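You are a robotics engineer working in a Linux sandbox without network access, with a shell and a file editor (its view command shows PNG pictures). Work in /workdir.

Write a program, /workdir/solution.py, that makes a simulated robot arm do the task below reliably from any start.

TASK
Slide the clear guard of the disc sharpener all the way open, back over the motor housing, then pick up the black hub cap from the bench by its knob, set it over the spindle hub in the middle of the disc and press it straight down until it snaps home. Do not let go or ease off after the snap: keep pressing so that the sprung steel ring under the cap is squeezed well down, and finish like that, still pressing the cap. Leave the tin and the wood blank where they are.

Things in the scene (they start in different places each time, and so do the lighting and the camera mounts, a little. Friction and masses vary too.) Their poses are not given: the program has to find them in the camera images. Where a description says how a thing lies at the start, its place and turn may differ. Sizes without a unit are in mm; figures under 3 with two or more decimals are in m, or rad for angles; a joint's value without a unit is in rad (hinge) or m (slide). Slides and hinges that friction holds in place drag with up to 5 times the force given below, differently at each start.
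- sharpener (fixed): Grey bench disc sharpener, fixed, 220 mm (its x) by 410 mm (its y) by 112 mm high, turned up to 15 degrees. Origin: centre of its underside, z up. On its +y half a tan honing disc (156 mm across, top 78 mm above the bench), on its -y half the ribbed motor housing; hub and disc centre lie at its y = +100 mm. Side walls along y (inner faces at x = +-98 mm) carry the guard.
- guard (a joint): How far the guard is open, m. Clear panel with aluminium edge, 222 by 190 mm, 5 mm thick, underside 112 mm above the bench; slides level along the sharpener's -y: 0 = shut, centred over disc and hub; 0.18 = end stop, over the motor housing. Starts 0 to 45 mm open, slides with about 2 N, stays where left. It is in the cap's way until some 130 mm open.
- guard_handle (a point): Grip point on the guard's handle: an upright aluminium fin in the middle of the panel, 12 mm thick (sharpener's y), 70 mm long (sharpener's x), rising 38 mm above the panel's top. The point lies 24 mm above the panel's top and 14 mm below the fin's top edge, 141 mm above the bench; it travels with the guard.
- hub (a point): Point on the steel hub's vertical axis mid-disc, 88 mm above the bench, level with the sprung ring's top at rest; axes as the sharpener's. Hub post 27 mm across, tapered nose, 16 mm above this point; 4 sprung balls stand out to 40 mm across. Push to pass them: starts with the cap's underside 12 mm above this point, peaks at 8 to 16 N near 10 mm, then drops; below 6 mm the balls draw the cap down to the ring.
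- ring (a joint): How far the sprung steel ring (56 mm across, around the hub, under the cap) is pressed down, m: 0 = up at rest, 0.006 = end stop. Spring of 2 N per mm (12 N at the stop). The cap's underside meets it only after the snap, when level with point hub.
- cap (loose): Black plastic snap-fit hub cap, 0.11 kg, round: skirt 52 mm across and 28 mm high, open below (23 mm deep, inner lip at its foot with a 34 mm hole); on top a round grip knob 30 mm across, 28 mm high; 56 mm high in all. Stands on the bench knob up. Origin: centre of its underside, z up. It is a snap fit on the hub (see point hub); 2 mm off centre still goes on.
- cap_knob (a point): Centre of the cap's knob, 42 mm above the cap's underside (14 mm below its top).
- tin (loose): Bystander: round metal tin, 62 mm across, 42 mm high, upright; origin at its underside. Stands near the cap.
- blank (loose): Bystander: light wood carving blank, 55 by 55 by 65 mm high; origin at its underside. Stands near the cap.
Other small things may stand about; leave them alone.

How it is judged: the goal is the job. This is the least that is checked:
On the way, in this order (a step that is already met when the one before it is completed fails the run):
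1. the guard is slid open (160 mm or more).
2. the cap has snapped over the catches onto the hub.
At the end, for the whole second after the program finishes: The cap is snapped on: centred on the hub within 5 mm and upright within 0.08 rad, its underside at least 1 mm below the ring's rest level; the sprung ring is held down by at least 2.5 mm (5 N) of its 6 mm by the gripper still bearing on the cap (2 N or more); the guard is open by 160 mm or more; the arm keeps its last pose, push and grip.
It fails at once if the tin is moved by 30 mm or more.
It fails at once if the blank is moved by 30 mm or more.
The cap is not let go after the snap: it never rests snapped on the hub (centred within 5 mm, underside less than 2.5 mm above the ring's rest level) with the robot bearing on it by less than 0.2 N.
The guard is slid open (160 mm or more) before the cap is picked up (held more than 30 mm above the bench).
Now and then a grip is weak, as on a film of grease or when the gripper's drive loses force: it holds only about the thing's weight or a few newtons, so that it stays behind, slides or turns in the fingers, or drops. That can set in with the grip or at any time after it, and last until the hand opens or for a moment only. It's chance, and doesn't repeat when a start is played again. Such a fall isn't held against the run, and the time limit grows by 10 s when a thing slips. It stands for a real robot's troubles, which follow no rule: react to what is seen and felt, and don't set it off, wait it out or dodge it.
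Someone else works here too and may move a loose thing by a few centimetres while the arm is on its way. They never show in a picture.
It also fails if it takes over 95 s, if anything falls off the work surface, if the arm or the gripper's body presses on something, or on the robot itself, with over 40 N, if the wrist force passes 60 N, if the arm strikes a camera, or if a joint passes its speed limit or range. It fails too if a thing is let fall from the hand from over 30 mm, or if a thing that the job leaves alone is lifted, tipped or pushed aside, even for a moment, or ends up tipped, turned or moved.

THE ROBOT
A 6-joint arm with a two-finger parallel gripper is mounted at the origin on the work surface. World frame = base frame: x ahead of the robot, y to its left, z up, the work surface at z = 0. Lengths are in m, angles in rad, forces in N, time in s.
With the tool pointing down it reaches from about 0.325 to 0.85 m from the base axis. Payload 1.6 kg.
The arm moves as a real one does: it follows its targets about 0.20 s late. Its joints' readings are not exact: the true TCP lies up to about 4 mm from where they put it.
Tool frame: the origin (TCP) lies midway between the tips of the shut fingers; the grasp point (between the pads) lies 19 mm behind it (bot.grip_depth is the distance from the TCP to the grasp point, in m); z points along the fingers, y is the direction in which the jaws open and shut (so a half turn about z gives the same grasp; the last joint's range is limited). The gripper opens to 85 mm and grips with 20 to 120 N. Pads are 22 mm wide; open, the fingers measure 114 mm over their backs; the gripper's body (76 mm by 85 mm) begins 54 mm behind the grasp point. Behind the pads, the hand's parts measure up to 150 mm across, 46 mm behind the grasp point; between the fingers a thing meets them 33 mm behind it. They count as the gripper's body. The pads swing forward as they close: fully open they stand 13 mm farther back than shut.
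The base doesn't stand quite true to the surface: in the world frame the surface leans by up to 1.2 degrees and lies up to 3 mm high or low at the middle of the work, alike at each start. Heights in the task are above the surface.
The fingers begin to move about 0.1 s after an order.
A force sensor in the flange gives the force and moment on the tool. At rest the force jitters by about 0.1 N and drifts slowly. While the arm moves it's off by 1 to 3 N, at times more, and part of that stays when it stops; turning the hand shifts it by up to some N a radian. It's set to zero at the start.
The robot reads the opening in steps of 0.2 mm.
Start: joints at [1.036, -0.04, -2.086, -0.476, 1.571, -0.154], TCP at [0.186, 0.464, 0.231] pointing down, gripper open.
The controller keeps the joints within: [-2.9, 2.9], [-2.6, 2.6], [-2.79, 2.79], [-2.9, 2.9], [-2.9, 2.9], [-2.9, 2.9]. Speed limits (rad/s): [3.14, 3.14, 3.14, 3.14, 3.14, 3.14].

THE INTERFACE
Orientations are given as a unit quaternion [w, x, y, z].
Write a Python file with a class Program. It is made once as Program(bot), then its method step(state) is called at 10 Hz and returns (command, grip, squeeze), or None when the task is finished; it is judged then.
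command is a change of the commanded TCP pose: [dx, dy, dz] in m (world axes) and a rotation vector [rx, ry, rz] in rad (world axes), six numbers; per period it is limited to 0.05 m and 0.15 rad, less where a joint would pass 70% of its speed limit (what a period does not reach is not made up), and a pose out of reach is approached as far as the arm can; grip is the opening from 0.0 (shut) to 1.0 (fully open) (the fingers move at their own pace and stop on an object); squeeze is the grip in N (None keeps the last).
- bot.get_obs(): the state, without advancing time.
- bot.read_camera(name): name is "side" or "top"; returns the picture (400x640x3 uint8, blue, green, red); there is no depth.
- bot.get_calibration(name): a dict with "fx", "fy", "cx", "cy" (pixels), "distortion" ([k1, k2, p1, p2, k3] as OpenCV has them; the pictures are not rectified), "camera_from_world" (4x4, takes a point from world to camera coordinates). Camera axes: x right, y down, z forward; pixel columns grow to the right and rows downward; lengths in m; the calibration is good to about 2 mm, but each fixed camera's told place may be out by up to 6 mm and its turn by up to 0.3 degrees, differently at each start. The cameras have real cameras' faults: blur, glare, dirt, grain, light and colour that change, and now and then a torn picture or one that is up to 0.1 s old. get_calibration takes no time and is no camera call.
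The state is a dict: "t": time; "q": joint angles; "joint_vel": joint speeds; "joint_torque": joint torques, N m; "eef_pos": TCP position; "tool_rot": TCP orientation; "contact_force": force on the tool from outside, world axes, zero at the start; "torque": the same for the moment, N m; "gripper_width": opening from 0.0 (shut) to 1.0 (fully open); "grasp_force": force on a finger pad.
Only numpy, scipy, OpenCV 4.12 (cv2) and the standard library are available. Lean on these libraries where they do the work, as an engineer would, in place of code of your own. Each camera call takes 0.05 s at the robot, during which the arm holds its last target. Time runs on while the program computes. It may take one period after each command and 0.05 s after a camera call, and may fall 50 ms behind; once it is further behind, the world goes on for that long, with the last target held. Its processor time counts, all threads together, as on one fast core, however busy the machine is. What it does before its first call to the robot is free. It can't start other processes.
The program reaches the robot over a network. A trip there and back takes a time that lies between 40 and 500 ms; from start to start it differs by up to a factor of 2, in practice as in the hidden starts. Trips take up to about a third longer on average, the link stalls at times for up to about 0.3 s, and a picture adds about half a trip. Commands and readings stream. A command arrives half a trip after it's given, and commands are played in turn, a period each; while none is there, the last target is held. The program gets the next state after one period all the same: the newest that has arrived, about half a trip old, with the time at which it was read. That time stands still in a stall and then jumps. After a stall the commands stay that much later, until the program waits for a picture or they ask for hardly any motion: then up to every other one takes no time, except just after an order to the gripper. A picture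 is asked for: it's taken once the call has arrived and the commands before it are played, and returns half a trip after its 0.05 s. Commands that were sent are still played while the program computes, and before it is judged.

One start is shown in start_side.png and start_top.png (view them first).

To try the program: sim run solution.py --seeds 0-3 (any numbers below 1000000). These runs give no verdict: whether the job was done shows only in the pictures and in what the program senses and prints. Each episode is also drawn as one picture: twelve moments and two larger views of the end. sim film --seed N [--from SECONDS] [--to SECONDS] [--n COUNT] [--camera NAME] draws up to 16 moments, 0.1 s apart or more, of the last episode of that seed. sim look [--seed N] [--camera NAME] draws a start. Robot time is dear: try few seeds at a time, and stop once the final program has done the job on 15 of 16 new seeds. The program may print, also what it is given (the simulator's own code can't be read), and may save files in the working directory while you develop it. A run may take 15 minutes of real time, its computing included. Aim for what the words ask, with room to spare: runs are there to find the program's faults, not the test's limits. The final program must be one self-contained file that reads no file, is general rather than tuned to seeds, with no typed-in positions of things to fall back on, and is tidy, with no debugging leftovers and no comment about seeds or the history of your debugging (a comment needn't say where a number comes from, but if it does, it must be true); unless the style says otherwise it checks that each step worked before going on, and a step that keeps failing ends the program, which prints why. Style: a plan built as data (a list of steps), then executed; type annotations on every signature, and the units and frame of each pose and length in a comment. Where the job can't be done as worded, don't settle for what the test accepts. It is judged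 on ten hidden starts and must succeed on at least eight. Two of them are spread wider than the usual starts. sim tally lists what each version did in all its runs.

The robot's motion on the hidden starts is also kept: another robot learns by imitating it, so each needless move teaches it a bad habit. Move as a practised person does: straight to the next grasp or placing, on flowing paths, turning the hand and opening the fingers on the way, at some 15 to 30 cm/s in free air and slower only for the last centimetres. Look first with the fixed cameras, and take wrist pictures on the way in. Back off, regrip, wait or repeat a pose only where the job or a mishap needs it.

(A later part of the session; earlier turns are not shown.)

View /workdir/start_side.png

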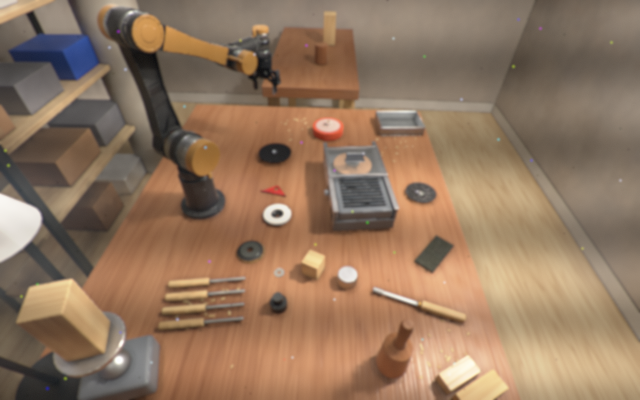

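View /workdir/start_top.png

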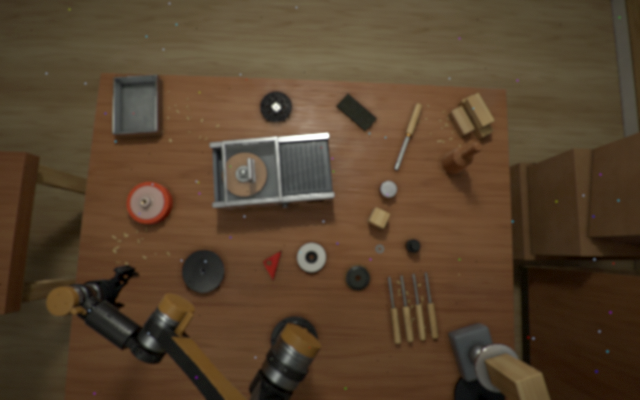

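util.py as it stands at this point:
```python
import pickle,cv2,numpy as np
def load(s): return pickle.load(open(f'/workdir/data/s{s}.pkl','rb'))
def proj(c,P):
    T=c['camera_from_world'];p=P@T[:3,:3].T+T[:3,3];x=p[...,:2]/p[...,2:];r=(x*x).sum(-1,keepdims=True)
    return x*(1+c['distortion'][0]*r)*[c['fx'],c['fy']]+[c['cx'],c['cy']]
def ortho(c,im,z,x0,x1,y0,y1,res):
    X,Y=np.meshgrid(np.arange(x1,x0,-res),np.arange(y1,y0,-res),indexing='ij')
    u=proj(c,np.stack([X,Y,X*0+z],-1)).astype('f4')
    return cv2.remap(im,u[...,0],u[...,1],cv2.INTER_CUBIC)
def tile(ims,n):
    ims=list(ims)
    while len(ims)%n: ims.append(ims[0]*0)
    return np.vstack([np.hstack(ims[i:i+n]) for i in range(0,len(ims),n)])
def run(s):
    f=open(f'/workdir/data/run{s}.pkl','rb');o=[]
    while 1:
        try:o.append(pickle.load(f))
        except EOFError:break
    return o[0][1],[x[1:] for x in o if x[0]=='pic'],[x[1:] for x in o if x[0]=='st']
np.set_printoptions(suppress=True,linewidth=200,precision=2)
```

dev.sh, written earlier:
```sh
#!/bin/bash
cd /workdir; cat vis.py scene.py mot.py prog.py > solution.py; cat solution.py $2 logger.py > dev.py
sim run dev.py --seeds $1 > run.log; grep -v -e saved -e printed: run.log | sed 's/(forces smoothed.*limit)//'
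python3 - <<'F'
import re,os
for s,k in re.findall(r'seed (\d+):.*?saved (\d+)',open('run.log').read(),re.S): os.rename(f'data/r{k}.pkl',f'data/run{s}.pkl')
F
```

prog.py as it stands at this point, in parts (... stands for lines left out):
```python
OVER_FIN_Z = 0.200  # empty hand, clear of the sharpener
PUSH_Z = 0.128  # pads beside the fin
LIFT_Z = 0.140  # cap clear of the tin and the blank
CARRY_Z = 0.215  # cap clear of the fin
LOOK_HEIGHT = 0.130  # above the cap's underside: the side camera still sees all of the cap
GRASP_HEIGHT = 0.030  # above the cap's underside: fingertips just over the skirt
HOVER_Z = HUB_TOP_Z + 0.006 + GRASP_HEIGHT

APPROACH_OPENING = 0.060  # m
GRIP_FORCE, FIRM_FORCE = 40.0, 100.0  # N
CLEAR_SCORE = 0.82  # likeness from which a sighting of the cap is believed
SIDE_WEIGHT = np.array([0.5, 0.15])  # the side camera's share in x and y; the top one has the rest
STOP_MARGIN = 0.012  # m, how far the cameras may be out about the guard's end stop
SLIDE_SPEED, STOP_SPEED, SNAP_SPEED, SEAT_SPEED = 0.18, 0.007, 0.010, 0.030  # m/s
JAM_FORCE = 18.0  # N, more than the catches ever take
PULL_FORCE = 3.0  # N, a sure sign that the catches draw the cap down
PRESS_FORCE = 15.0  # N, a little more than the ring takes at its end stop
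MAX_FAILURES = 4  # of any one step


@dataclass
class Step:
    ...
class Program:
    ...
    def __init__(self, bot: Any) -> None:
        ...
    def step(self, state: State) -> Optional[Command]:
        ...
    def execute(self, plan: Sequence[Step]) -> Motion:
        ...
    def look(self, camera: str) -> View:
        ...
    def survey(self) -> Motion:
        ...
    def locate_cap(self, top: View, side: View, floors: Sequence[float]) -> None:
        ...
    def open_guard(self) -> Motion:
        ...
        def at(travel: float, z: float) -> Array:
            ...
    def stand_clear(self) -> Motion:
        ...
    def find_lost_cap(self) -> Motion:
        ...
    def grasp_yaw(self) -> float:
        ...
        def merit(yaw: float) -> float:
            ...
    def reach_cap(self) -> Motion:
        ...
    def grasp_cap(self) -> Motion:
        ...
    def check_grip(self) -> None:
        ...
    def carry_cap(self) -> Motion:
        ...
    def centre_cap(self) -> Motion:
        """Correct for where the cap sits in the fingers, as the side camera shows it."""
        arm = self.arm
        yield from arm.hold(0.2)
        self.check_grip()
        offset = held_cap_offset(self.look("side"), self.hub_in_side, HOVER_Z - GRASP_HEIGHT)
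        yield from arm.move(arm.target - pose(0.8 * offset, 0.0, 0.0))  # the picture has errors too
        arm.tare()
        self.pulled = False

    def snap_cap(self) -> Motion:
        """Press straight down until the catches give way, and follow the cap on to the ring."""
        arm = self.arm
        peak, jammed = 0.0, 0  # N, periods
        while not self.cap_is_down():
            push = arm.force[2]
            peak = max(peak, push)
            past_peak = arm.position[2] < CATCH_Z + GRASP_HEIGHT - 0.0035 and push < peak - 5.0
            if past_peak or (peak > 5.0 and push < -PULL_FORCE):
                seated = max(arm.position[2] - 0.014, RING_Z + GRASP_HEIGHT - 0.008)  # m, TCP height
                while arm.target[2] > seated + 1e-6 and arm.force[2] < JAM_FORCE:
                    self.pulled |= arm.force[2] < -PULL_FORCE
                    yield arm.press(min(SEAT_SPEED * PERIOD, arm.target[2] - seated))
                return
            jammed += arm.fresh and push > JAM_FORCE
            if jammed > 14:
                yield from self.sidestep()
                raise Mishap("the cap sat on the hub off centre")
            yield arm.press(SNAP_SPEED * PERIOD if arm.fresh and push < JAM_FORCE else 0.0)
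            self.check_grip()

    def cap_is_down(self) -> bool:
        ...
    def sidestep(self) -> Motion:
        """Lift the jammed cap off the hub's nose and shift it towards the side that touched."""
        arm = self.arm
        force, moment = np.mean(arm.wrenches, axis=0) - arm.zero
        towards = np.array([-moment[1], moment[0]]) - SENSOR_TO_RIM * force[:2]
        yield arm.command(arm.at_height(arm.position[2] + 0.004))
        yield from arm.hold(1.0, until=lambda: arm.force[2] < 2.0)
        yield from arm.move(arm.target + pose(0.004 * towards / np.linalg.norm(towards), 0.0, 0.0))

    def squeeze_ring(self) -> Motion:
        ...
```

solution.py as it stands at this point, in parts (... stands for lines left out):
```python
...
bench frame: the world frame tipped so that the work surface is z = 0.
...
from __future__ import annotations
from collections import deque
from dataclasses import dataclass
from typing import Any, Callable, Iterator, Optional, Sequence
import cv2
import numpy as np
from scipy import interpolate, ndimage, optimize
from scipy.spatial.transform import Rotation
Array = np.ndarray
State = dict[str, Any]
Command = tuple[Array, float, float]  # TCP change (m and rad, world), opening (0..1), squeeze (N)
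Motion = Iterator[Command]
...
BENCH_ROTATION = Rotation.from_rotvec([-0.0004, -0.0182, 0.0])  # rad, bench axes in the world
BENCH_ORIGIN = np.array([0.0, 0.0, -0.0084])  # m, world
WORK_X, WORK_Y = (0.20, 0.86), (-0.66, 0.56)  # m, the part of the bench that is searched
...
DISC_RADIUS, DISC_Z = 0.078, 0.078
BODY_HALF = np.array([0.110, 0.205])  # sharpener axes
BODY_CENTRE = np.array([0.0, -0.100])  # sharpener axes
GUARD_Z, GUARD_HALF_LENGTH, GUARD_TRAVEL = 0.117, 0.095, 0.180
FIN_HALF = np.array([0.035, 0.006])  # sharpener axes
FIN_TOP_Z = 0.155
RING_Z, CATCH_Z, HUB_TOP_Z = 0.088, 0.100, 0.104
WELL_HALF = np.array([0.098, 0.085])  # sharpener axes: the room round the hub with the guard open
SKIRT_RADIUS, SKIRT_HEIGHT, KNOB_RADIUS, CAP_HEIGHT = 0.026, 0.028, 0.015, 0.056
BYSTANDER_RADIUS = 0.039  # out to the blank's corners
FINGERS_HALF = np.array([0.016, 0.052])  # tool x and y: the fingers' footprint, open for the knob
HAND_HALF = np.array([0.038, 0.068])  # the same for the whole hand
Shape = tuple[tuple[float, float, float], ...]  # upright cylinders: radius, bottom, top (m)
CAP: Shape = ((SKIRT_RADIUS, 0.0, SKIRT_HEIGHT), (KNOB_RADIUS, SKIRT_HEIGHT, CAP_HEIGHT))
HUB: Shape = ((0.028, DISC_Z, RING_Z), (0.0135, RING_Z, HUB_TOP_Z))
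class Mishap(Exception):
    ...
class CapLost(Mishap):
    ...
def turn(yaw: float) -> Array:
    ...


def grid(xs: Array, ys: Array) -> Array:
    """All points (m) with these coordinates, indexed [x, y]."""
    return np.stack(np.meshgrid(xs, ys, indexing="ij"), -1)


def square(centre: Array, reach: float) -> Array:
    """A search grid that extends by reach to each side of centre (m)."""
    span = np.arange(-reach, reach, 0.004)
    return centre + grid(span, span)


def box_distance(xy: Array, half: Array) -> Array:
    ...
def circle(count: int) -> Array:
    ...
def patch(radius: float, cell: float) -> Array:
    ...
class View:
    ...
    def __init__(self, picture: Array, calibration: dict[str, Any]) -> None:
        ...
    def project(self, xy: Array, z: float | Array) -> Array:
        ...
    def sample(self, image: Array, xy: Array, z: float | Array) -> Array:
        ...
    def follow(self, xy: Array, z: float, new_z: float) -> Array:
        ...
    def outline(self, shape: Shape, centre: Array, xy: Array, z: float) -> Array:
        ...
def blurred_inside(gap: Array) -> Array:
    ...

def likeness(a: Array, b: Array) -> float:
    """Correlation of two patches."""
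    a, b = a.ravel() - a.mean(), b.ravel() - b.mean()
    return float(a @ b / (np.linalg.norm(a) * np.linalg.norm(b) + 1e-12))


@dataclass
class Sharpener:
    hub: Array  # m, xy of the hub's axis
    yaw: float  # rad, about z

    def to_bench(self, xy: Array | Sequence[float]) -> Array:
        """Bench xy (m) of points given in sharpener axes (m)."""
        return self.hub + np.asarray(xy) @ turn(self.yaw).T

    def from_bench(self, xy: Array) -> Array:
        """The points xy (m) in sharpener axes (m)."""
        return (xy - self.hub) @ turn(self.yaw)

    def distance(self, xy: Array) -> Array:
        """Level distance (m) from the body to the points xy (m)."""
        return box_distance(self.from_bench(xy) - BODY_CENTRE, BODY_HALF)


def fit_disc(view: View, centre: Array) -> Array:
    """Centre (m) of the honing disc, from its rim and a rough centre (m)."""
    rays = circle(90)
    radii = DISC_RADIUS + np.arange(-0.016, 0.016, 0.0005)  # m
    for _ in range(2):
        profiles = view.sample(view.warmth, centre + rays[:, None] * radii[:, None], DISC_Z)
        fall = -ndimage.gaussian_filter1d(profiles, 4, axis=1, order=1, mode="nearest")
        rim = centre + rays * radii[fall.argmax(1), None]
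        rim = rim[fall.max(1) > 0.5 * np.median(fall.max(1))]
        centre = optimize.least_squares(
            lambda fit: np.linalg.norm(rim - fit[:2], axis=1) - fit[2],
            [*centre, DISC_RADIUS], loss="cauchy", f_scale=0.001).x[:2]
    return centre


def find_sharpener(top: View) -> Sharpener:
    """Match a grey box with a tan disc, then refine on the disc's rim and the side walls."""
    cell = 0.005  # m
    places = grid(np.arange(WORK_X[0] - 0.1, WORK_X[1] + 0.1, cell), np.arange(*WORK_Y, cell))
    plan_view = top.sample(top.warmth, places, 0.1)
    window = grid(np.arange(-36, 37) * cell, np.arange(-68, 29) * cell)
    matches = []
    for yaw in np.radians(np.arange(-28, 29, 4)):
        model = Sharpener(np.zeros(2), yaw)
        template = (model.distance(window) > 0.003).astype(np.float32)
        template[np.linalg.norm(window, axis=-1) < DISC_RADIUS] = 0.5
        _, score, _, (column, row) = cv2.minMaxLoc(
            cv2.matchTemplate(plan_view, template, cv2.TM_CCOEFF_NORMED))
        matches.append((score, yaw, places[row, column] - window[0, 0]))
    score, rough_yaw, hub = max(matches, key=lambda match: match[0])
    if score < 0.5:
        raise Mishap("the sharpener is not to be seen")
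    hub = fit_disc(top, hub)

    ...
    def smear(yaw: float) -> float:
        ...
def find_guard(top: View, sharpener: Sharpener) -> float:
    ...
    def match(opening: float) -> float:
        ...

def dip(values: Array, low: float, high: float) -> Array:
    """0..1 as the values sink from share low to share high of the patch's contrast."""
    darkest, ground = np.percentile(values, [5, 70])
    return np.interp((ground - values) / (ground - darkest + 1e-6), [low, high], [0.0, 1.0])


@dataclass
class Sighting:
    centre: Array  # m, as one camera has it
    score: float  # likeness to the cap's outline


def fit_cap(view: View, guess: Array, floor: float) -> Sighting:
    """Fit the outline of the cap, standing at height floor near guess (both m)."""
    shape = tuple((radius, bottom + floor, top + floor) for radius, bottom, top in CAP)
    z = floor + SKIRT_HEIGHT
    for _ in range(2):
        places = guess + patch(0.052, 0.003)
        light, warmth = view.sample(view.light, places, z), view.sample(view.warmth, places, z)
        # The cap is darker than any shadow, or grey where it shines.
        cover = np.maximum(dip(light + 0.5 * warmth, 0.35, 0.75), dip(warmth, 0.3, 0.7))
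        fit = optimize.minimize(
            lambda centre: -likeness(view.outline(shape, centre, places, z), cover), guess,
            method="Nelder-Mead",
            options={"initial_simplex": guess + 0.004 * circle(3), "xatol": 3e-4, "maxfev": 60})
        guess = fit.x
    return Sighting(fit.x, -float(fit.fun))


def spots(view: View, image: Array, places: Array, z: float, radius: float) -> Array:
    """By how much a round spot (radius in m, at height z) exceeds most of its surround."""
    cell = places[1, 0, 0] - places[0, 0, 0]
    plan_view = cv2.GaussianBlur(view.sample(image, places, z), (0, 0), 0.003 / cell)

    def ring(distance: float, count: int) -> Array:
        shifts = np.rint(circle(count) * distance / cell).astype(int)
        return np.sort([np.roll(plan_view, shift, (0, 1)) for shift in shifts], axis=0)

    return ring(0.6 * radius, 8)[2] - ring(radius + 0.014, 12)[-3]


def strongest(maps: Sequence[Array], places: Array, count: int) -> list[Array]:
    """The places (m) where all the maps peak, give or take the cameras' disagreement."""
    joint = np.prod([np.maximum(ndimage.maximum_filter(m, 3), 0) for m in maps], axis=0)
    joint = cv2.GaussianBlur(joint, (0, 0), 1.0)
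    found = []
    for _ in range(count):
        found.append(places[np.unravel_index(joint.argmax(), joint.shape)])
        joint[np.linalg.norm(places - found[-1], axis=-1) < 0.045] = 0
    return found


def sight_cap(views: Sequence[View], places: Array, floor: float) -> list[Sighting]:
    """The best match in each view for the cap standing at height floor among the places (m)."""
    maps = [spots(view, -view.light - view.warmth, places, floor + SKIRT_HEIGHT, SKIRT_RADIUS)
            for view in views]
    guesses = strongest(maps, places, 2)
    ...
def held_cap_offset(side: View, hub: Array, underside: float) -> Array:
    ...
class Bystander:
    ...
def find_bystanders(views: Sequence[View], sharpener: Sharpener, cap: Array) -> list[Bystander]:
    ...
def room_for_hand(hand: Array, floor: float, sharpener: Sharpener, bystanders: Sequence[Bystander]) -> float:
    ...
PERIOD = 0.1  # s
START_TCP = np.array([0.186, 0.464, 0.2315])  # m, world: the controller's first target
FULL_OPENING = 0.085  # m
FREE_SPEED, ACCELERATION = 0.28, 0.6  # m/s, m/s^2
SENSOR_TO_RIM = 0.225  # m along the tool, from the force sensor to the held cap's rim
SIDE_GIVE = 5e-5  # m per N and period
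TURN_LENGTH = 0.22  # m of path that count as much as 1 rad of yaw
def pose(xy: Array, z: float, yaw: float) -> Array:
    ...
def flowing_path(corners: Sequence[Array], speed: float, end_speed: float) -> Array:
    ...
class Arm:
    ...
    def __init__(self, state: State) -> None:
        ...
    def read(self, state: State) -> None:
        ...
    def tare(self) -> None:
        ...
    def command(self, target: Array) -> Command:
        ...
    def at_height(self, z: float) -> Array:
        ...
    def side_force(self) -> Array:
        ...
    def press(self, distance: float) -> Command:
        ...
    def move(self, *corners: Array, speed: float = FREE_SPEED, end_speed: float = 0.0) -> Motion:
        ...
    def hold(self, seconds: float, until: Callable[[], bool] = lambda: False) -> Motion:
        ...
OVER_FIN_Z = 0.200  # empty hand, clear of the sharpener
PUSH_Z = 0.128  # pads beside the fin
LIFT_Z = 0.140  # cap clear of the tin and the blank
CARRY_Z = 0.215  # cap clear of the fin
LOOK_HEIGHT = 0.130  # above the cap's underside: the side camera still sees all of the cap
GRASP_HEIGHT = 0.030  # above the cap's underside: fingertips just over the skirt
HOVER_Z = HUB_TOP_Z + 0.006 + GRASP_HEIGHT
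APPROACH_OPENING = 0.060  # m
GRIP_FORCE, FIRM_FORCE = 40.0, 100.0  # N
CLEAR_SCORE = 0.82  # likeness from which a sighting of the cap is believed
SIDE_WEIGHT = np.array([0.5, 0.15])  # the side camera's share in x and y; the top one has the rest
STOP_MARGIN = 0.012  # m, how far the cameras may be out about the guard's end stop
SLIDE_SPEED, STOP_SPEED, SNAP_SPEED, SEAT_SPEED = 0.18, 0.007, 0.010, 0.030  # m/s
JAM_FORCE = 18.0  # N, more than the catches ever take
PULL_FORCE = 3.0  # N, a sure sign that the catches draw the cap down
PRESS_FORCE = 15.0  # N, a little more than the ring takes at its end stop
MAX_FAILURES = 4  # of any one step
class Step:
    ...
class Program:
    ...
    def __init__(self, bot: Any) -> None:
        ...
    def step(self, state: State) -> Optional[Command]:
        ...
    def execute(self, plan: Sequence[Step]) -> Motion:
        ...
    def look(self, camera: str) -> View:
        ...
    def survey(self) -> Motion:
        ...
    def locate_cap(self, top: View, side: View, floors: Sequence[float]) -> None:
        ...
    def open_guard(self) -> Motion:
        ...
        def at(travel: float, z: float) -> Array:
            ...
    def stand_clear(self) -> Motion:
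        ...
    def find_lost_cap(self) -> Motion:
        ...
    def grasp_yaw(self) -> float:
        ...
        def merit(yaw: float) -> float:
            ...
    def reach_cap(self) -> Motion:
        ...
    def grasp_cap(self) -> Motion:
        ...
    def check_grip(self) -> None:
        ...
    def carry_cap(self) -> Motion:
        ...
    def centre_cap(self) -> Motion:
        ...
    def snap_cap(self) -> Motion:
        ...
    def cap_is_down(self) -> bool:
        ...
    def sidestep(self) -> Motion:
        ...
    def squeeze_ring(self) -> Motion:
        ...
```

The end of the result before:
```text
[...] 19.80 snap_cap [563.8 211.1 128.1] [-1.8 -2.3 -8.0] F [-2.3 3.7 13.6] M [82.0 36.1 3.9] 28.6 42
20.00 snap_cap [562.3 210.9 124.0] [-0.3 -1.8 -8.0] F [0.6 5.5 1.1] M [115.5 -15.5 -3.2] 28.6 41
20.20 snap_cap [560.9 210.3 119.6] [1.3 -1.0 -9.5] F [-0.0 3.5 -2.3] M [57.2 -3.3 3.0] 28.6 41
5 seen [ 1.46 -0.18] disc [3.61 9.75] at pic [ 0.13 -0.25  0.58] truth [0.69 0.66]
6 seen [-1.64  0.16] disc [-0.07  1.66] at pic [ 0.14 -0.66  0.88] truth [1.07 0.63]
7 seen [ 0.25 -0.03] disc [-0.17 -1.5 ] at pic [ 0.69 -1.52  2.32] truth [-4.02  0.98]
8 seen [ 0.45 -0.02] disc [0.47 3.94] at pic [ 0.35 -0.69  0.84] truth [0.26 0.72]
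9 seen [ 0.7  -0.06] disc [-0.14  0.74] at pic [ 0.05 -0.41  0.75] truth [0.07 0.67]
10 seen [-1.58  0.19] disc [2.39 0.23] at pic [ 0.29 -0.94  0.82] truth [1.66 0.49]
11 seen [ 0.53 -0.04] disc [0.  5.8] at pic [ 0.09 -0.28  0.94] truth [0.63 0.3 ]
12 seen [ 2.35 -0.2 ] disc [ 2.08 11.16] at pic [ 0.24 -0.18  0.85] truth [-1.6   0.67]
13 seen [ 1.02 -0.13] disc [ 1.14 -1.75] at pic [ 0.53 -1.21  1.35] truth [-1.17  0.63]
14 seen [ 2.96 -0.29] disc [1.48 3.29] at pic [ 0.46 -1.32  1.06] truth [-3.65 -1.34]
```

```bash
cd /workdir; python3 - <<'E'
s=open('prog.py').read()
a="        yield from arm.move(arm.target - pose(0.8 * offset, 0.0, 0.0))  # the picture has errors too\n"
assert a in s
s=s.replace(a,"""        outward = arm.target[:2] / np.linalg.norm(arm.target[:2])
        yield from arm.move(arm.target - pose(OFFSET_TRUST * offset + PRESS_DRIFT * outward, 0.0, 0.0))
""")
s=s.replace("JAM_FORCE = 18","OFFSET_TRUST = 0.85  # share of the held cap's seen offset that is corrected; the picture errs too\nPRESS_DRIFT = 0.0018  # m by which the hand yields away from the base as it presses\nJAM_FORCE = 18").replace("jammed > 14","jammed > 11").replace("0.004 * towards","0.0035 * towards")
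open('prog.py','w').write(s)
E
cat > inj.py <<'E'

_Q=Program
class Program(_Q):
    def __init__(s,bot):
        import pickle
        super().__init__(bot);s.n=0;s.y=None
        for k,y in {15:-.45,16:-.25,17:-.08,18:-.0005,19:-.56}.items():
            if np.allclose(pickle.load(open(f'/workdir/data/s{k}.pkl','rb'))['cal']['side']['camera_from_world'],bot.get_calibration('side')['camera_from_world']): s.y=y
    def step(s,st):
        c=super().step(st)
        if c and s.y and s.n<4 and s.arm.opening==0 and s.arm.target[2]>.1 and (s.n or s.sharpener.from_bench(s.arm.target[:2])[1]>s.y):
            s.n+=1;return c[0],.42,c[2]
        return c
E
./dev.sh 14-19 inj.py
```

```text
seed 14: ran (19.34 s, 0.26 s of it while the program computed)
  peaks : {'wrist_N': 17.07, 'joint_speed': 0.2}
    Done: the cap is snapped on and pressed with 17 N.
seed 15: ran (44.73 s, 2.26 s of it while the program computed)
  peaks : {'wrist_N': 21.19, 'joint_speed': 0.19}
    11.6 s, carry cap: the cap slipped from the fingers
    16.6 s, carry cap: the cap slipped from the fingers
    23.4 s, grasp cap: the fingers did not close on the knob
    30.0 s, grasp cap: the fingers did not close on the knob
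    36.8 s, grasp cap: the fingers did not close on the knob
    43.3 s, grasp cap: the fingers did not close on the knob
    Giving up: 'grasp cap' keeps failing.
seed 16: ran (37.29 s, 2.02 s of it while the program computed)
  peaks : {'wrist_N': 17.35, 'joint_speed': 0.23}; upsets: ['cap was moved 20 mm at 6.9 s']
    7.6 s, reach cap: the cap has gone from its place
    16.4 s, grasp cap: the fingers did not close on the knob
    22.9 s, grasp cap: the fingers did not close on the knob
    29.4 s, grasp cap: the fingers did not close on the knob
    35.8 s, grasp cap: the fingers did not close on the knob
    Giving up: 'grasp cap' keeps failing.
seed 17: ran (23.2 s, 2.04 s of it while the program computed)
  peaks : {'wrist_N': 15.3, 'joint_speed': 0.22}
    14.3 s, carry cap: the cap slipped from the fingers
    16.3 s, find lost cap: no upright cap is to be seen
    17.8 s, find lost cap: no upright cap is to be seen
    19.2 s, find lost cap: no upright cap is to be seen
    20.6 s, find lost cap: no upright cap is to be seen
    Giving up: 'find lost cap' keeps failing.
seed 18: ran (39.68 s, 2.23 s of it while the program computed)
  peaks : {'wrist_N': 31.95, 'joint_speed': 0.19}; upsets: ['cap was moved 35 mm at 9.2 s']
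    9.4 s, reach cap: the cap has gone from its place
    18.5 s, grasp cap: the fingers did not close on the knob
    25.1 s, grasp cap: the fingers did not close on the knob
    31.7 s, grasp cap: the fingers did not close on the knob
    38.2 s, grasp cap: the fingers did not close on the knob
    Giving up: 'grasp cap' keeps failing.
seed 19: ran (43.23 s, 0.68 s of it while the program computed)
  peaks : {'wrist_N': 36.08, 'joint_speed': 0.18}
    13.5 s, carry cap: the cap slipped from the fingers
    31.1 s, snap cap: the cap sat on the hub off centre
    34.7 s, snap cap: the cap sat on the hub off centre
    38.5 s, snap cap: the cap sat on the hub off centre
    41.7 s, snap cap: the cap sat on the hub off centre
    Giving up: 'snap cap' keeps failing.
seed 14 drawn, picture: /workdir/pics/film_53_14.png
seed 15 drawn, picture: /workdir/pics/film_53_15.png
seed 16 drawn, picture: /workdir/pics/film_53_16.png
seed 17 drawn, picture: /workdir/pics/film_53_17.png
seed 18 drawn, picture: /workdir/pics/film_53_18.png
seed 19 drawn, picture: /workdir/pics/film_53_19.png
6 run
```

```bash
cd /workdir; mkdir -p data/drop; cp data/run1[5-9].pkl data/drop/; for s in 15 16 17 18 19; do cp data/run$s.pkl data/run9$s.pkl; done; python3 - <<'E'
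from util import *;from solution import *
o=[]
for s in range(15,20):
    c,p,L=run(s);print(s,[(x[0][0],round(x[2]['t'],1)) for x in p]);last=None
    for l in L:
        k=(tuple((l[3]['cap']*1e3).round().tolist()),l[3]['cap_floor'])
        if k!=last:print('  ',round(l[0]['t'],1),k);last=k
    i=[j for j,x in enumerate(p) if x[0]=='top'][1]
    z=lambda im,a,b:cv2.resize(im[a:a+200,b:b+300],None,fx=2,fy=2,interpolation=cv2.INTER_CUBIC)
    o+=[z(p[2][1],130,190),z(p[i][1],100,190),z(p[i+1][1],130,190)]
cv2.imwrite('pics/a.png',tile(o,3))
E
```

View /workdir/pics/a.png

View /workdir/pics/film_53_19.png

```text
15 [('t', 0.2), ('s', 0.4), ('s', 9.2), ('s', 13.3), ('t', 19.2), ('s', 19.4), ('s', 21.5), ('t', 25.6), ('s', 25.9), ('s', 28.1), ('t', 32.2), ('s', 32.4), ('s', 34.6), ('t', 39.1), ('s', 39.3), ('s', 41.4)]
   0.0 ((531.0, -290.0), 0.0)
   6.4 ((531.0, -287.0), 0.0)
   12.9 ((532.0, -282.0), 0.0)
   19.0 ((595.0, 266.0), 0.078)
16 [('t', 0.2), ('s', 0.4), ('s', 7.9), ('t', 11.9), ('s', 12.1), ('s', 14.3), ('t', 18.6), ('s', 18.9), ('s', 21.0), ('t', 25.1), ('s', 25.4), ('s', 27.5), ('t', 31.6), ('s', 31.9), ('s', 33.9)]
   0.0 ((527.0, -348.0), 0.0)
   5.2 ((528.0, -337.0), 0.0)
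   11.6 ((570.0, 223.0), 0.078)
   18.4 ((570.0, 224.0), 0.078)
17 [('t', 0.2), ('s', 0.6), ('s', 9.7), ('t', 16.6), ('s', 17.0), ('t', 18.1), ('s', 18.4), ('t', 19.5), ('s', 19.9), ('t', 21.0), ('s', 21.4)]
   0.0 ((585.0, -242.0), 0.0)
   7.3 ((584.0, -243.0), 0.0)
18 [('t', 0.2), ('s', 0.4), ('s', 9.8), ('t', 14.2), ('s', 14.5), ('s', 16.6), ('t', 20.8), ('s', 21.1), ('s', 23.2), ('t', 27.4), ('s', 27.6), ('s', 29.7), ('t', 34.0), ('s', 34.2), ('s', 36.3)]
   0.0 ((574.0, -408.0), 0.0)
   6.7 ((574.0, -406.0), 0.0)
   14.0 ((571.0, 253.0), 0.078)
   20.6 ((570.0, 253.0), 0.078)
19 [('t', 0.3), ('s', 0.6), ('s', 10.1), ('t', 16.6), ('s', 16.9), ('s', 21.6), ('s', 27.3)]
   0.0 ((549.0, -381.0), 0.0)
   16.2 ((526.0, -363.0), 0.0)
```

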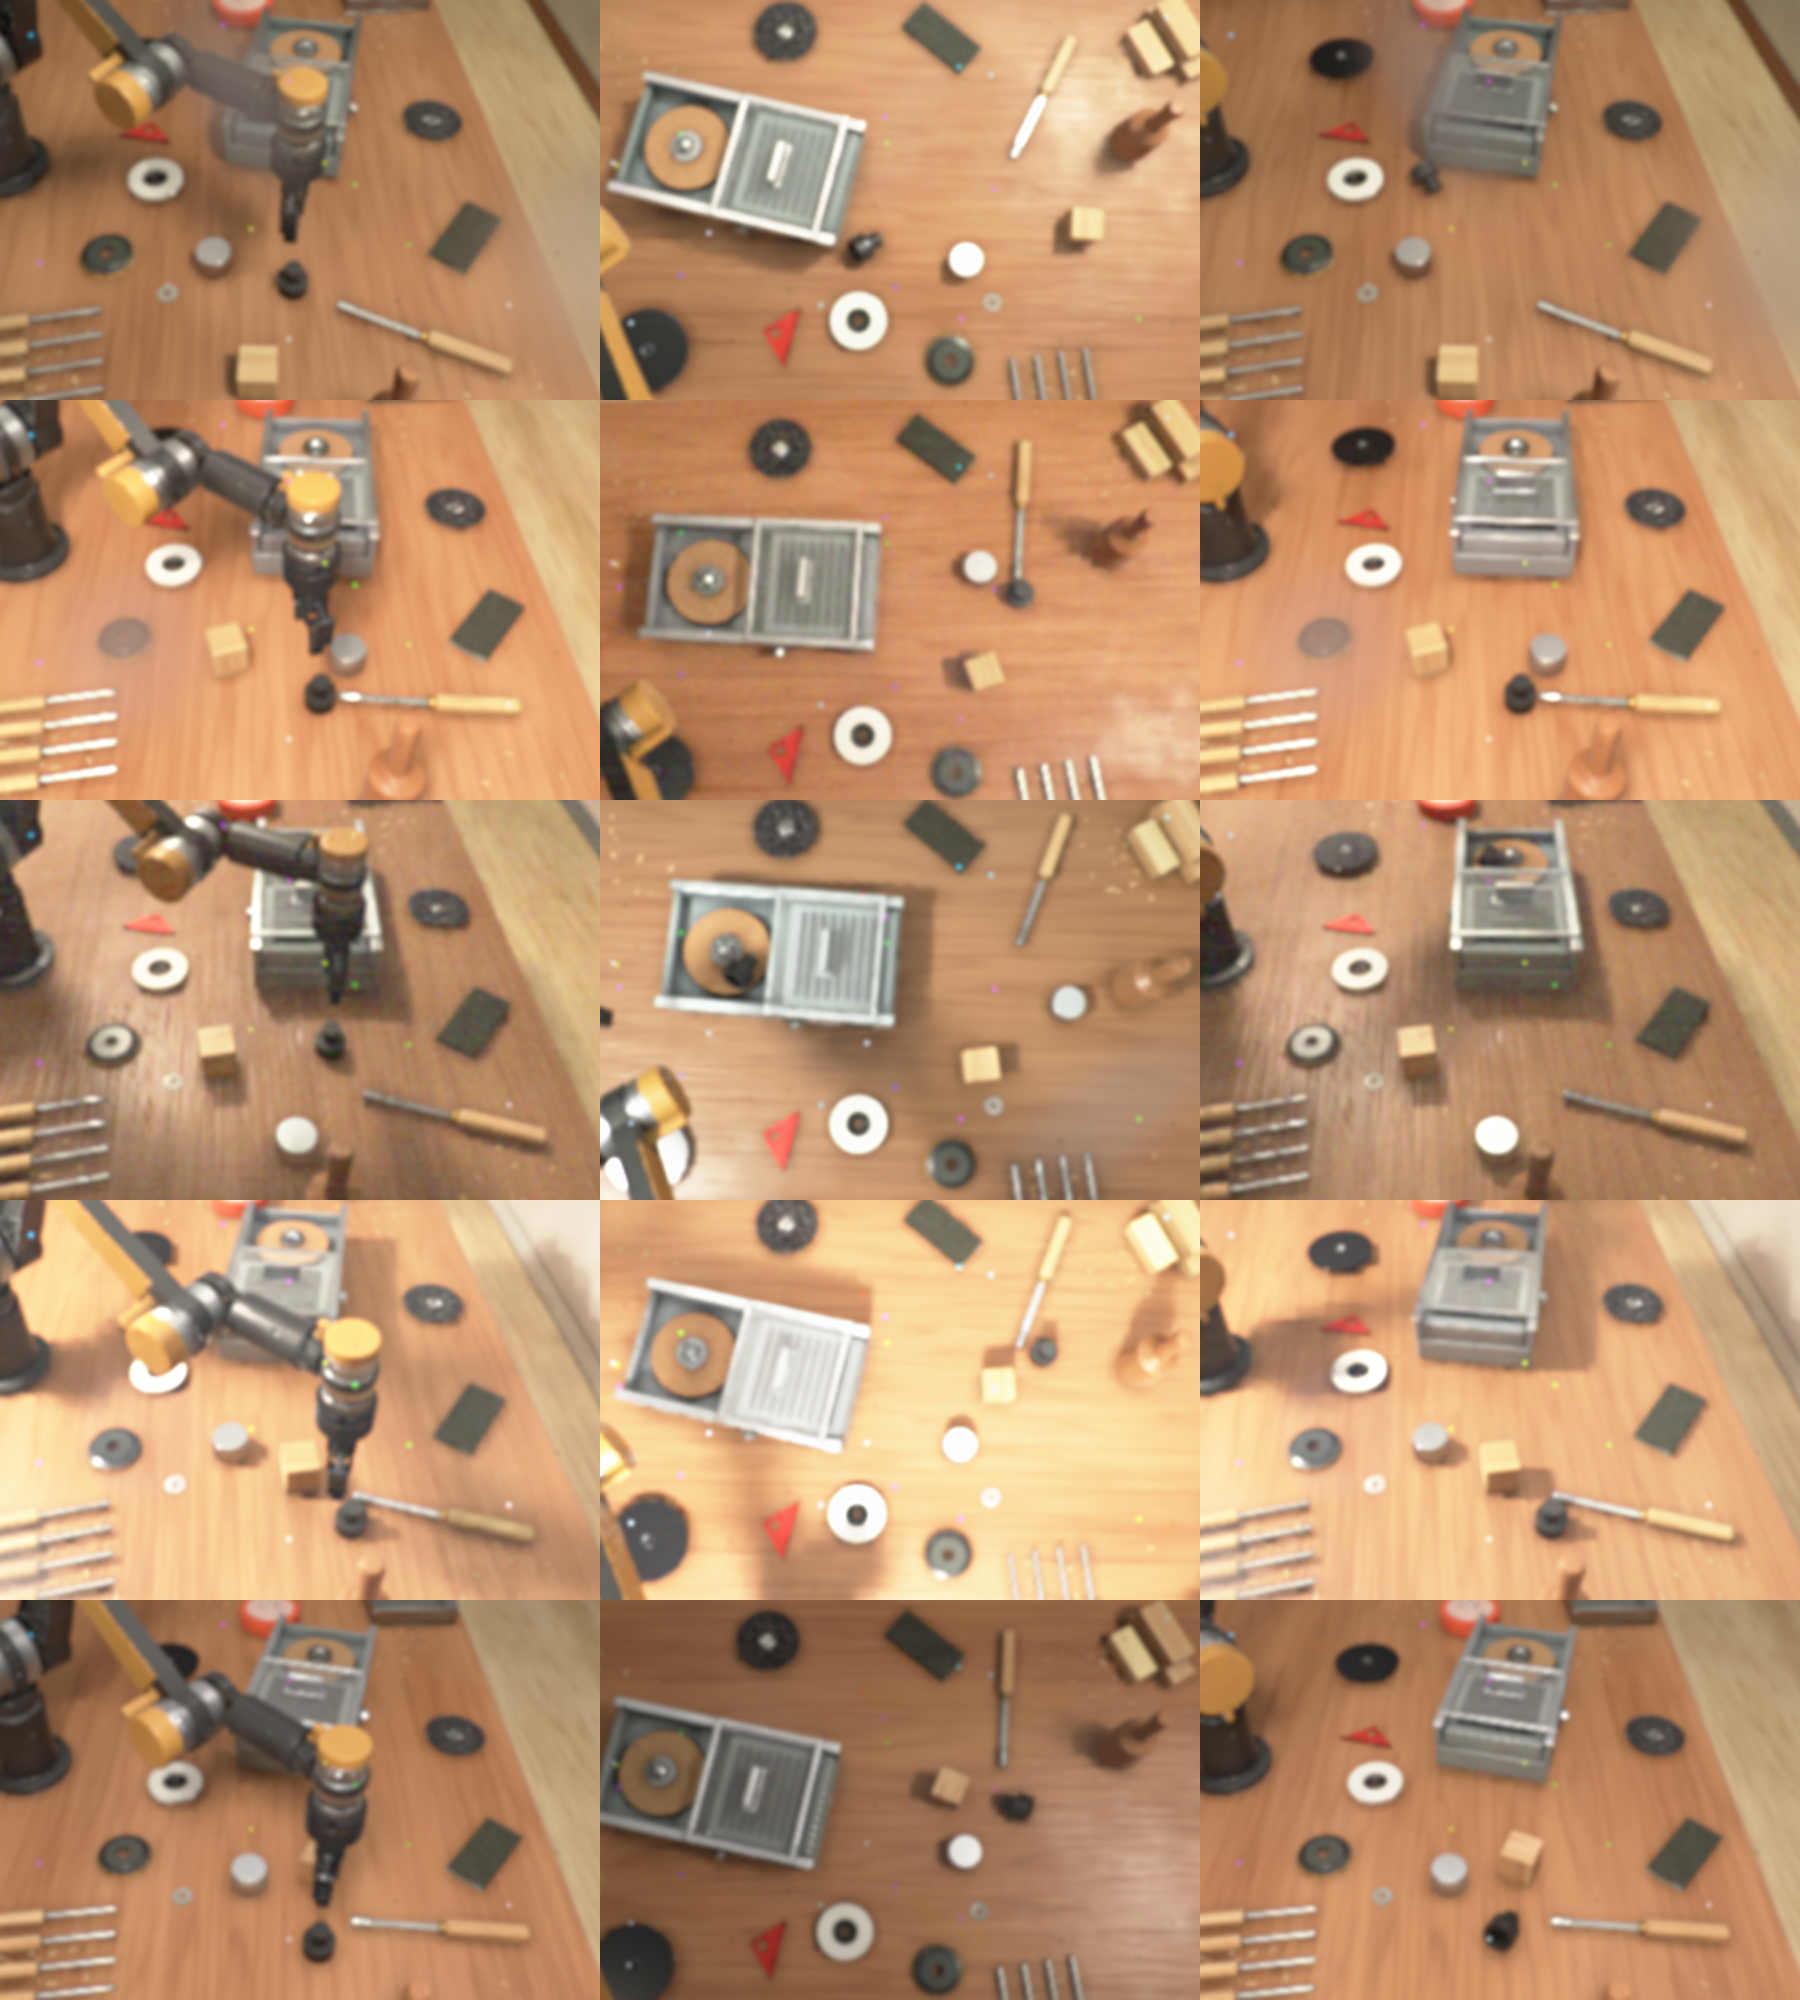

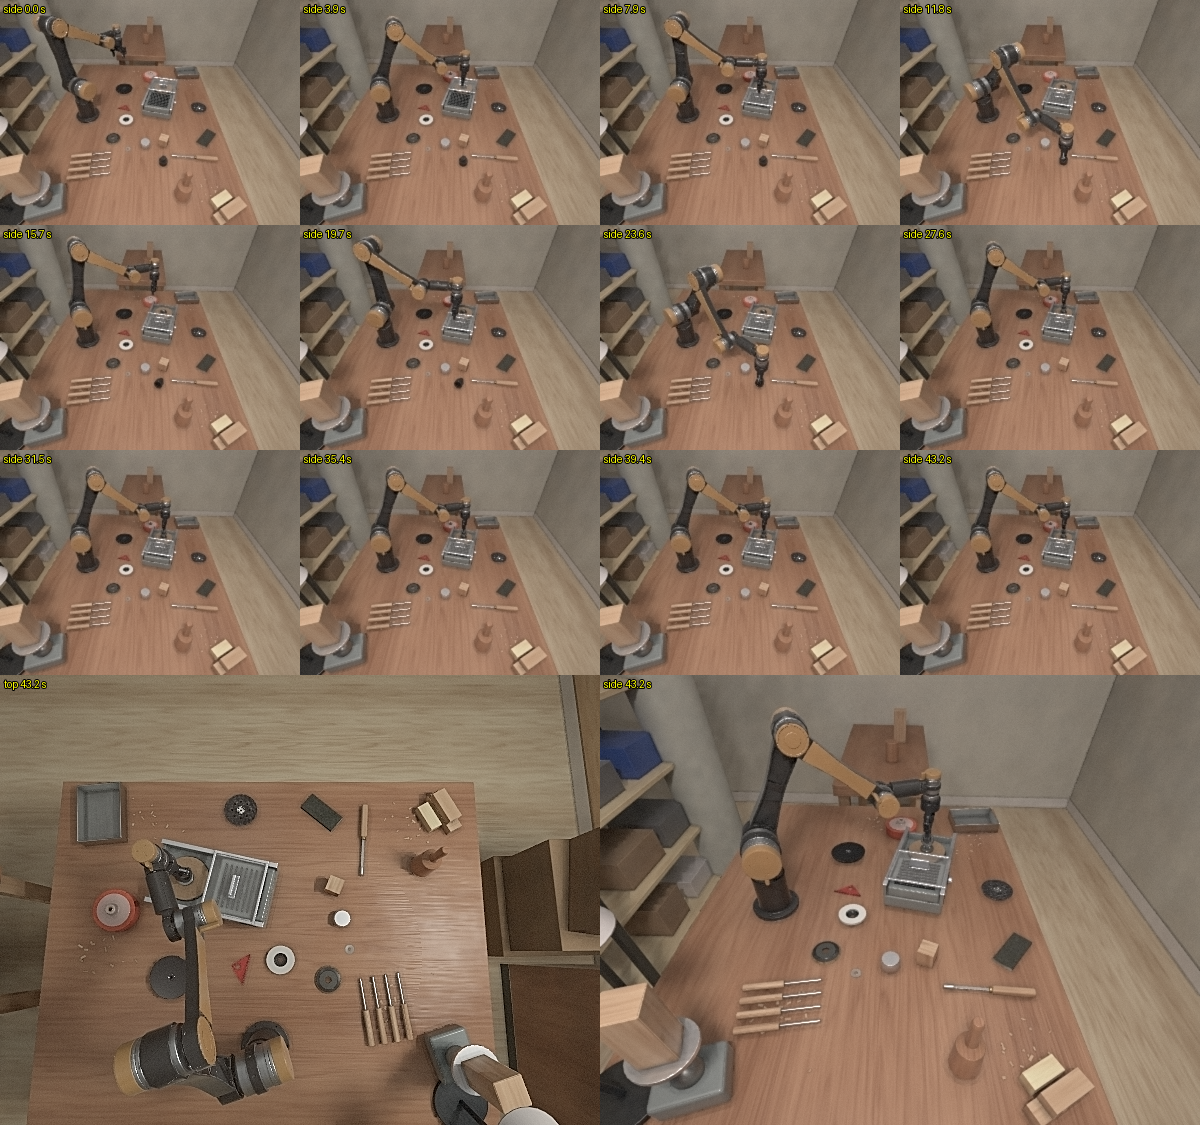

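```bash
cd /workdir; cat > ed.py <<'E'
def rep(s,a,b):
    assert a in s,a
    return s.replace(a,b)
def between(s,a,b,new):
    i=s.index(a);j=s.index(b,i) if b else len(s);return s[:i]+new+s[j:]
E
python3 - <<'E'
from ed import *
s=open('vis.py').read()
s=between(s,'@dataclass\nclass Sighting','def spots','''@dataclass
class Sighting:
    view: View
    centre: Array  # m, as that view has it
    score: float  # likeness to the cap's outline
    darkness: float  # log of how much brighter the surround is


def cap_at(floor: float) -> Shape:
    """The cap, standing at height floor (m)."""
    return tuple((radius, bottom + floor, top + floor) for radius, bottom, top in CAP)


def fit_cap(view: View, guess: Array, floor: float) -> Sighting:
    """Fit the outline of the cap, standing at height floor near guess (both m)."""
    shape, z = cap_at(floor), floor + SKIRT_HEIGHT
    halo = tuple((radius + 0.006, bottom, top) for radius, bottom, top in shape)
    for _ in range(2):
        places = guess + patch(0.052, 0.003)
        light, warmth = view.sample(view.light, places, z), view.sample(view.warmth, places, z)
        # The cap is darker than any shadow, or grey where it shines.
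        cover = np.maximum(dip(light + 0.5 * warmth, 0.35, 0.75),
                           dip(warmth, 0.3, 0.7) * view.outline(halo, guess, places, z))
        fit = optimize.minimize(
            lambda centre: -likeness(view.outline(shape, centre, places, z), cover), guess,
            method="Nelder-Mead",
            options={"initial_simplex": guess + 0.004 * circle(3), "xatol": 3e-4, "maxfev": 60})
        guess = fit.x
    inside = view.outline(shape, guess, places, z) ** 4 + 1e-9
    darkness = np.percentile(light, 70) - np.average(light, weights=inside)
    return Sighting(view, guess, -float(fit.fun), float(darkness))


def track_cap(before: Sighting, view: View, floor: float) -> tuple[Array, float]:
    """How far (m) the cap has moved since the same camera saw it, and how well it matches."""
    z, cell = floor + SKIRT_HEIGHT, 0.001  # m
    window, area = square(before.centre, 0.06, cell), square(before.centre, 0.125, cell)
    mask = before.view.outline(cap_at(floor), before.centre, window, z) > 0.04
    scores = cv2.matchTemplate(view.sample(view.colour, area, z),
                               before.view.sample(before.view.colour, window, z),
                               cv2.TM_CCOEFF_NORMED, mask=mask.astype(np.uint8))
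    _, score, _, (column, row) = cv2.minMaxLoc(np.where(np.abs(scores) <= 1.001, scores, 0))
    return area[row, column] - window[0, 0], score


''')
s=between(s,'def square','    return centre + grid','''def square(centre: Array, reach: float, cell: float = 0.004) -> Array:
    """A grid that extends by reach to each side of centre (all m)."""
    span = np.arange(-reach, reach, cell)
''')
open('vis.py','w').write(s)
E
cat vis.py scene.py mot.py prog.py > solution.py; cat > t4.py <<'E'
from util import *;from solution import *;import time
B=grid(np.arange(*WORK_X,.004),np.arange(*WORK_Y,.004))
f=lambda C:' '.join(f'{x.score:.2f}/{x.darkness:.2f}' for x in C)
for s in list(range(15))+list(range(915,920)):
    c,p,L=run(s);V=[View(x[1],c[x[0]]) for x in p];C=sight_cap(V[:2],B,0);sh=find_sharpener(V[0]);b=fit_disc(V[1],sh.hub)-sh.hub
    t=time.process_time();d,sc=track_cap(C[1],V[2],0);t=time.process_time()-t
    m=[spots(v,-v.light-v.warmth,B,.028,.026) for v in V[:2]];g=strongest(m,B,3)
    print(s,f(C),((C[1].centre-C[0].centre-b)*1e3).round(1),'track',d*1e3,round(np.linalg.norm(d)*1e3),round(sc,2),round(t,3),'| others',[f([fit_cap(v,x,0) for v in V[:2]]) for x in g[1:]])
    if s>900:
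        i=[j for j,x in enumerate(p) if x[0]=='top'][1];print('    track',track_cap(C[1],V[i+1],0))
        for fl in(0,DISC_Z,CATCH_Z,GUARD_Z):
            K=sight_cap(V[i:i+2],square(sh.to_bench(BODY_CENTRE),.26) if fl else B,fl);print('    ',fl,K[0].centre*1e3,f(K),(K[1].centre-K[0].centre-b)*1e3)
E
python3 t4.py
```

```text
0 0.96/0.57 0.93/0.76 [0.7 2.9] track [0. 0.] 0 1.0 0.142 | others ['0.86/0.85 0.65/0.21', '0.53/0.16 0.57/0.13']
1 0.97/0.51 0.91/0.77 [-0.6  5.3] track [0. 0.] 0 0.99 0.141 | others ['0.84/0.62 0.85/0.34', '0.47/0.08 0.64/0.10']
2 0.95/0.75 0.96/0.52 [2.  4.4] track [16. -8.] 18 0.94 0.141 | others ['0.61/0.36 0.75/0.31', '0.91/0.97 0.65/0.35']
3 0.95/0.67 0.94/0.80 [ 3.2 10.6] track [-13.  20.] 24 0.94 0.143 | others ['0.77/0.59 0.73/0.47', '0.62/0.38 0.69/0.16']
4 0.95/0.68 0.94/0.91 [ 2.6 -3.1] track [0. 0.] 0 0.99 0.145 | others ['0.76/0.60 0.64/0.41', '0.71/0.39 0.39/-0.01']
5 0.96/0.57 0.94/0.64 [ 5.7 -2.6] track [0. 0.] 0 1.0 0.144 | others ['0.61/0.22 0.43/0.02', '0.52/0.20 0.55/0.14']
6 0.95/0.64 0.93/0.97 [-6.   4.7] track [0. 0.] 0 1.0 0.145 | others ['0.81/0.85 0.80/0.48', '0.54/0.35 0.75/0.15']
7 0.94/0.69 0.93/0.81 [-1.5  0.6] track [0. 0.] 0 1.0 0.143 | others ['0.75/0.62 0.63/0.21', '0.42/0.32 0.80/0.12']
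8 0.95/0.84 0.94/0.71 [1.3 2.8] track [ 9. 12.] 15 0.98 0.158 | others ['0.88/0.86 0.65/0.23', '0.55/0.39 0.63/0.11']
9 0.94/0.56 0.92/0.69 [0.7 3.8] track [-18. -11.] 21 0.98 0.142 | others ['0.56/0.32 0.57/0.09', '0.76/0.38 0.66/0.19']
10 0.97/0.57 0.95/0.72 [ 0.1 -6.6] track [-1.  3.] 3 0.97 0.144 | others ['0.79/0.56 0.87/0.42', '0.70/0.32 0.69/0.16']
11 0.90/0.37 0.93/0.78 [-1.5 -3.6] track [0. 0.] 0 1.0 0.143 | others ['0.60/0.20 0.66/0.10', '0.80/0.20 0.83/0.39']
12 0.93/0.69 0.92/0.61 [6.4 5.2] track [ 0. -2.] 2 0.98 0.143 | others ['0.78/0.59 0.79/0.43', '0.64/0.16 0.61/0.15']
13 0.97/0.37 0.93/0.59 [2.1 7.9] track [-18. -26.] 32 0.96 0.142 | others ['0.85/0.70 0.74/0.43', '0.45/0.19 0.74/0.16']
14 0.95/0.40 0.91/0.67 [ 3.8 -0. ] track [0. 0.] 0 1.0 0.143 | others ['0.88/0.94 0.56/0.44', '0.73/0.49 0.63/0.23']
915 0.96/0.50 0.91/0.78 [-0.7  4.1] track [0. 0.] 0 1.0 0.143 | others ['0.77/0.65 0.62/0.35', '0.69/0.29 0.74/0.22']
    track (array([ 0.02, -0.05]), 0.6375026106834412)
     0 [420.87 -47.61] 0.90/0.64 0.87/0.32 [ 5.88 11.2 ]
     0.078 [594.27 264.99] 0.96/0.06 0.86/0.22 [ -4.31 -46.28]
     0.1 [411.2  -52.21] 0.88/0.66 0.83/0.06 [27.61  9.95]
     0.117 [409.59 -52.95] 0.88/0.67 0.80/0.05 [32.14  9.37]
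916 0.95/0.57 0.89/0.83 [ 2.  -0.3] track [20. -3.] 20 0.97 0.142 | others ['0.61/0.39 0.67/0.12', '0.59/0.31 0.69/0.23']
    track (array([ 0.02, -0.  ]), 0.9737429022789001)
     0 [ 546.49 -350.62] 0.95/0.56 0.90/0.80 [0.37 0.04]
     0.078 [567.5  213.92] 0.97/0.13 0.87/0.17 [ -0.76 -26.33]
     0.1 [475.74 151.01] 0.78/0.17 0.78/0.21 [ 4.91 19.9 ]
     0.117 [481.76 125.04] 0.74/0.10 0.83/0.16 [-1.44  2.08]
917 0.95/0.63 0.94/0.69 [-0.5  1.3] track [0. 0.] 0 0.99 0.142 | others ['0.74/0.64 0.67/0.23', '0.91/0.16 0.82/0.31']
    track (array([-0.05, -0.04]), 0.5152820348739624)
     0 [286.03 -58.03] 0.77/0.47 0.66/0.25 [-7.16  6.24]
     0.078 [550.36 166.87] 0.82/0.68 0.81/0.43 [-2.03 -4.41]
     0.1 [586.19  -8.46] 0.79/0.17 0.77/0.31 [-4.92 -0.59]
     0.117 [543.63 158.56] 0.81/0.70 0.53/0.39 [-21.22  28.08]
918 0.93/0.55 0.93/0.66 [-1.5 -7.5] track [31. 17.] 35 0.88 0.143 | others ['0.79/0.50 0.71/0.34', '0.58/0.31 0.45/0.12']
    track (array([0.03, 0.02]), 0.9029990434646606)
     0 [ 604.93 -390.43] 0.94/0.51 0.93/0.57 [ 1.36 -2.99]
     0.078 [570.28 250.19] 0.97/0.09 0.86/0.14 [ -0.76 -24.22]
     0.1 [473.07 198.04] 0.84/0.25 0.85/0.19 [ 4.97 -7.68]
     0.117 [561.83 237.49] 0.97/0.09 0.68/0.21 [-33.96  -9.48]
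919 0.95/0.62 0.91/0.83 [-0.4 -0.2] track [0. 0.] 0 1.0 0.144 | others ['0.91/0.76 0.65/0.32', '0.60/0.40 0.72/0.13']
    track (array([-0.02,  0.02]), 0.906350314617157)
     0 [ 527.07 -361.6 ] 0.90/0.82 0.87/0.99 [-1.81  3.5 ]
     0.078 [575.07 280.63] 0.97/0.09 0.86/0.23 [ -1.66 -21.01]
     0.1 [474.47 227.83] 0.72/0.07 0.76/0.15 [12.14 42.98]
     0.117 [478.48 207.13] 0.73/0.07 0.77/0.13 [ 6.36 30.91]
```

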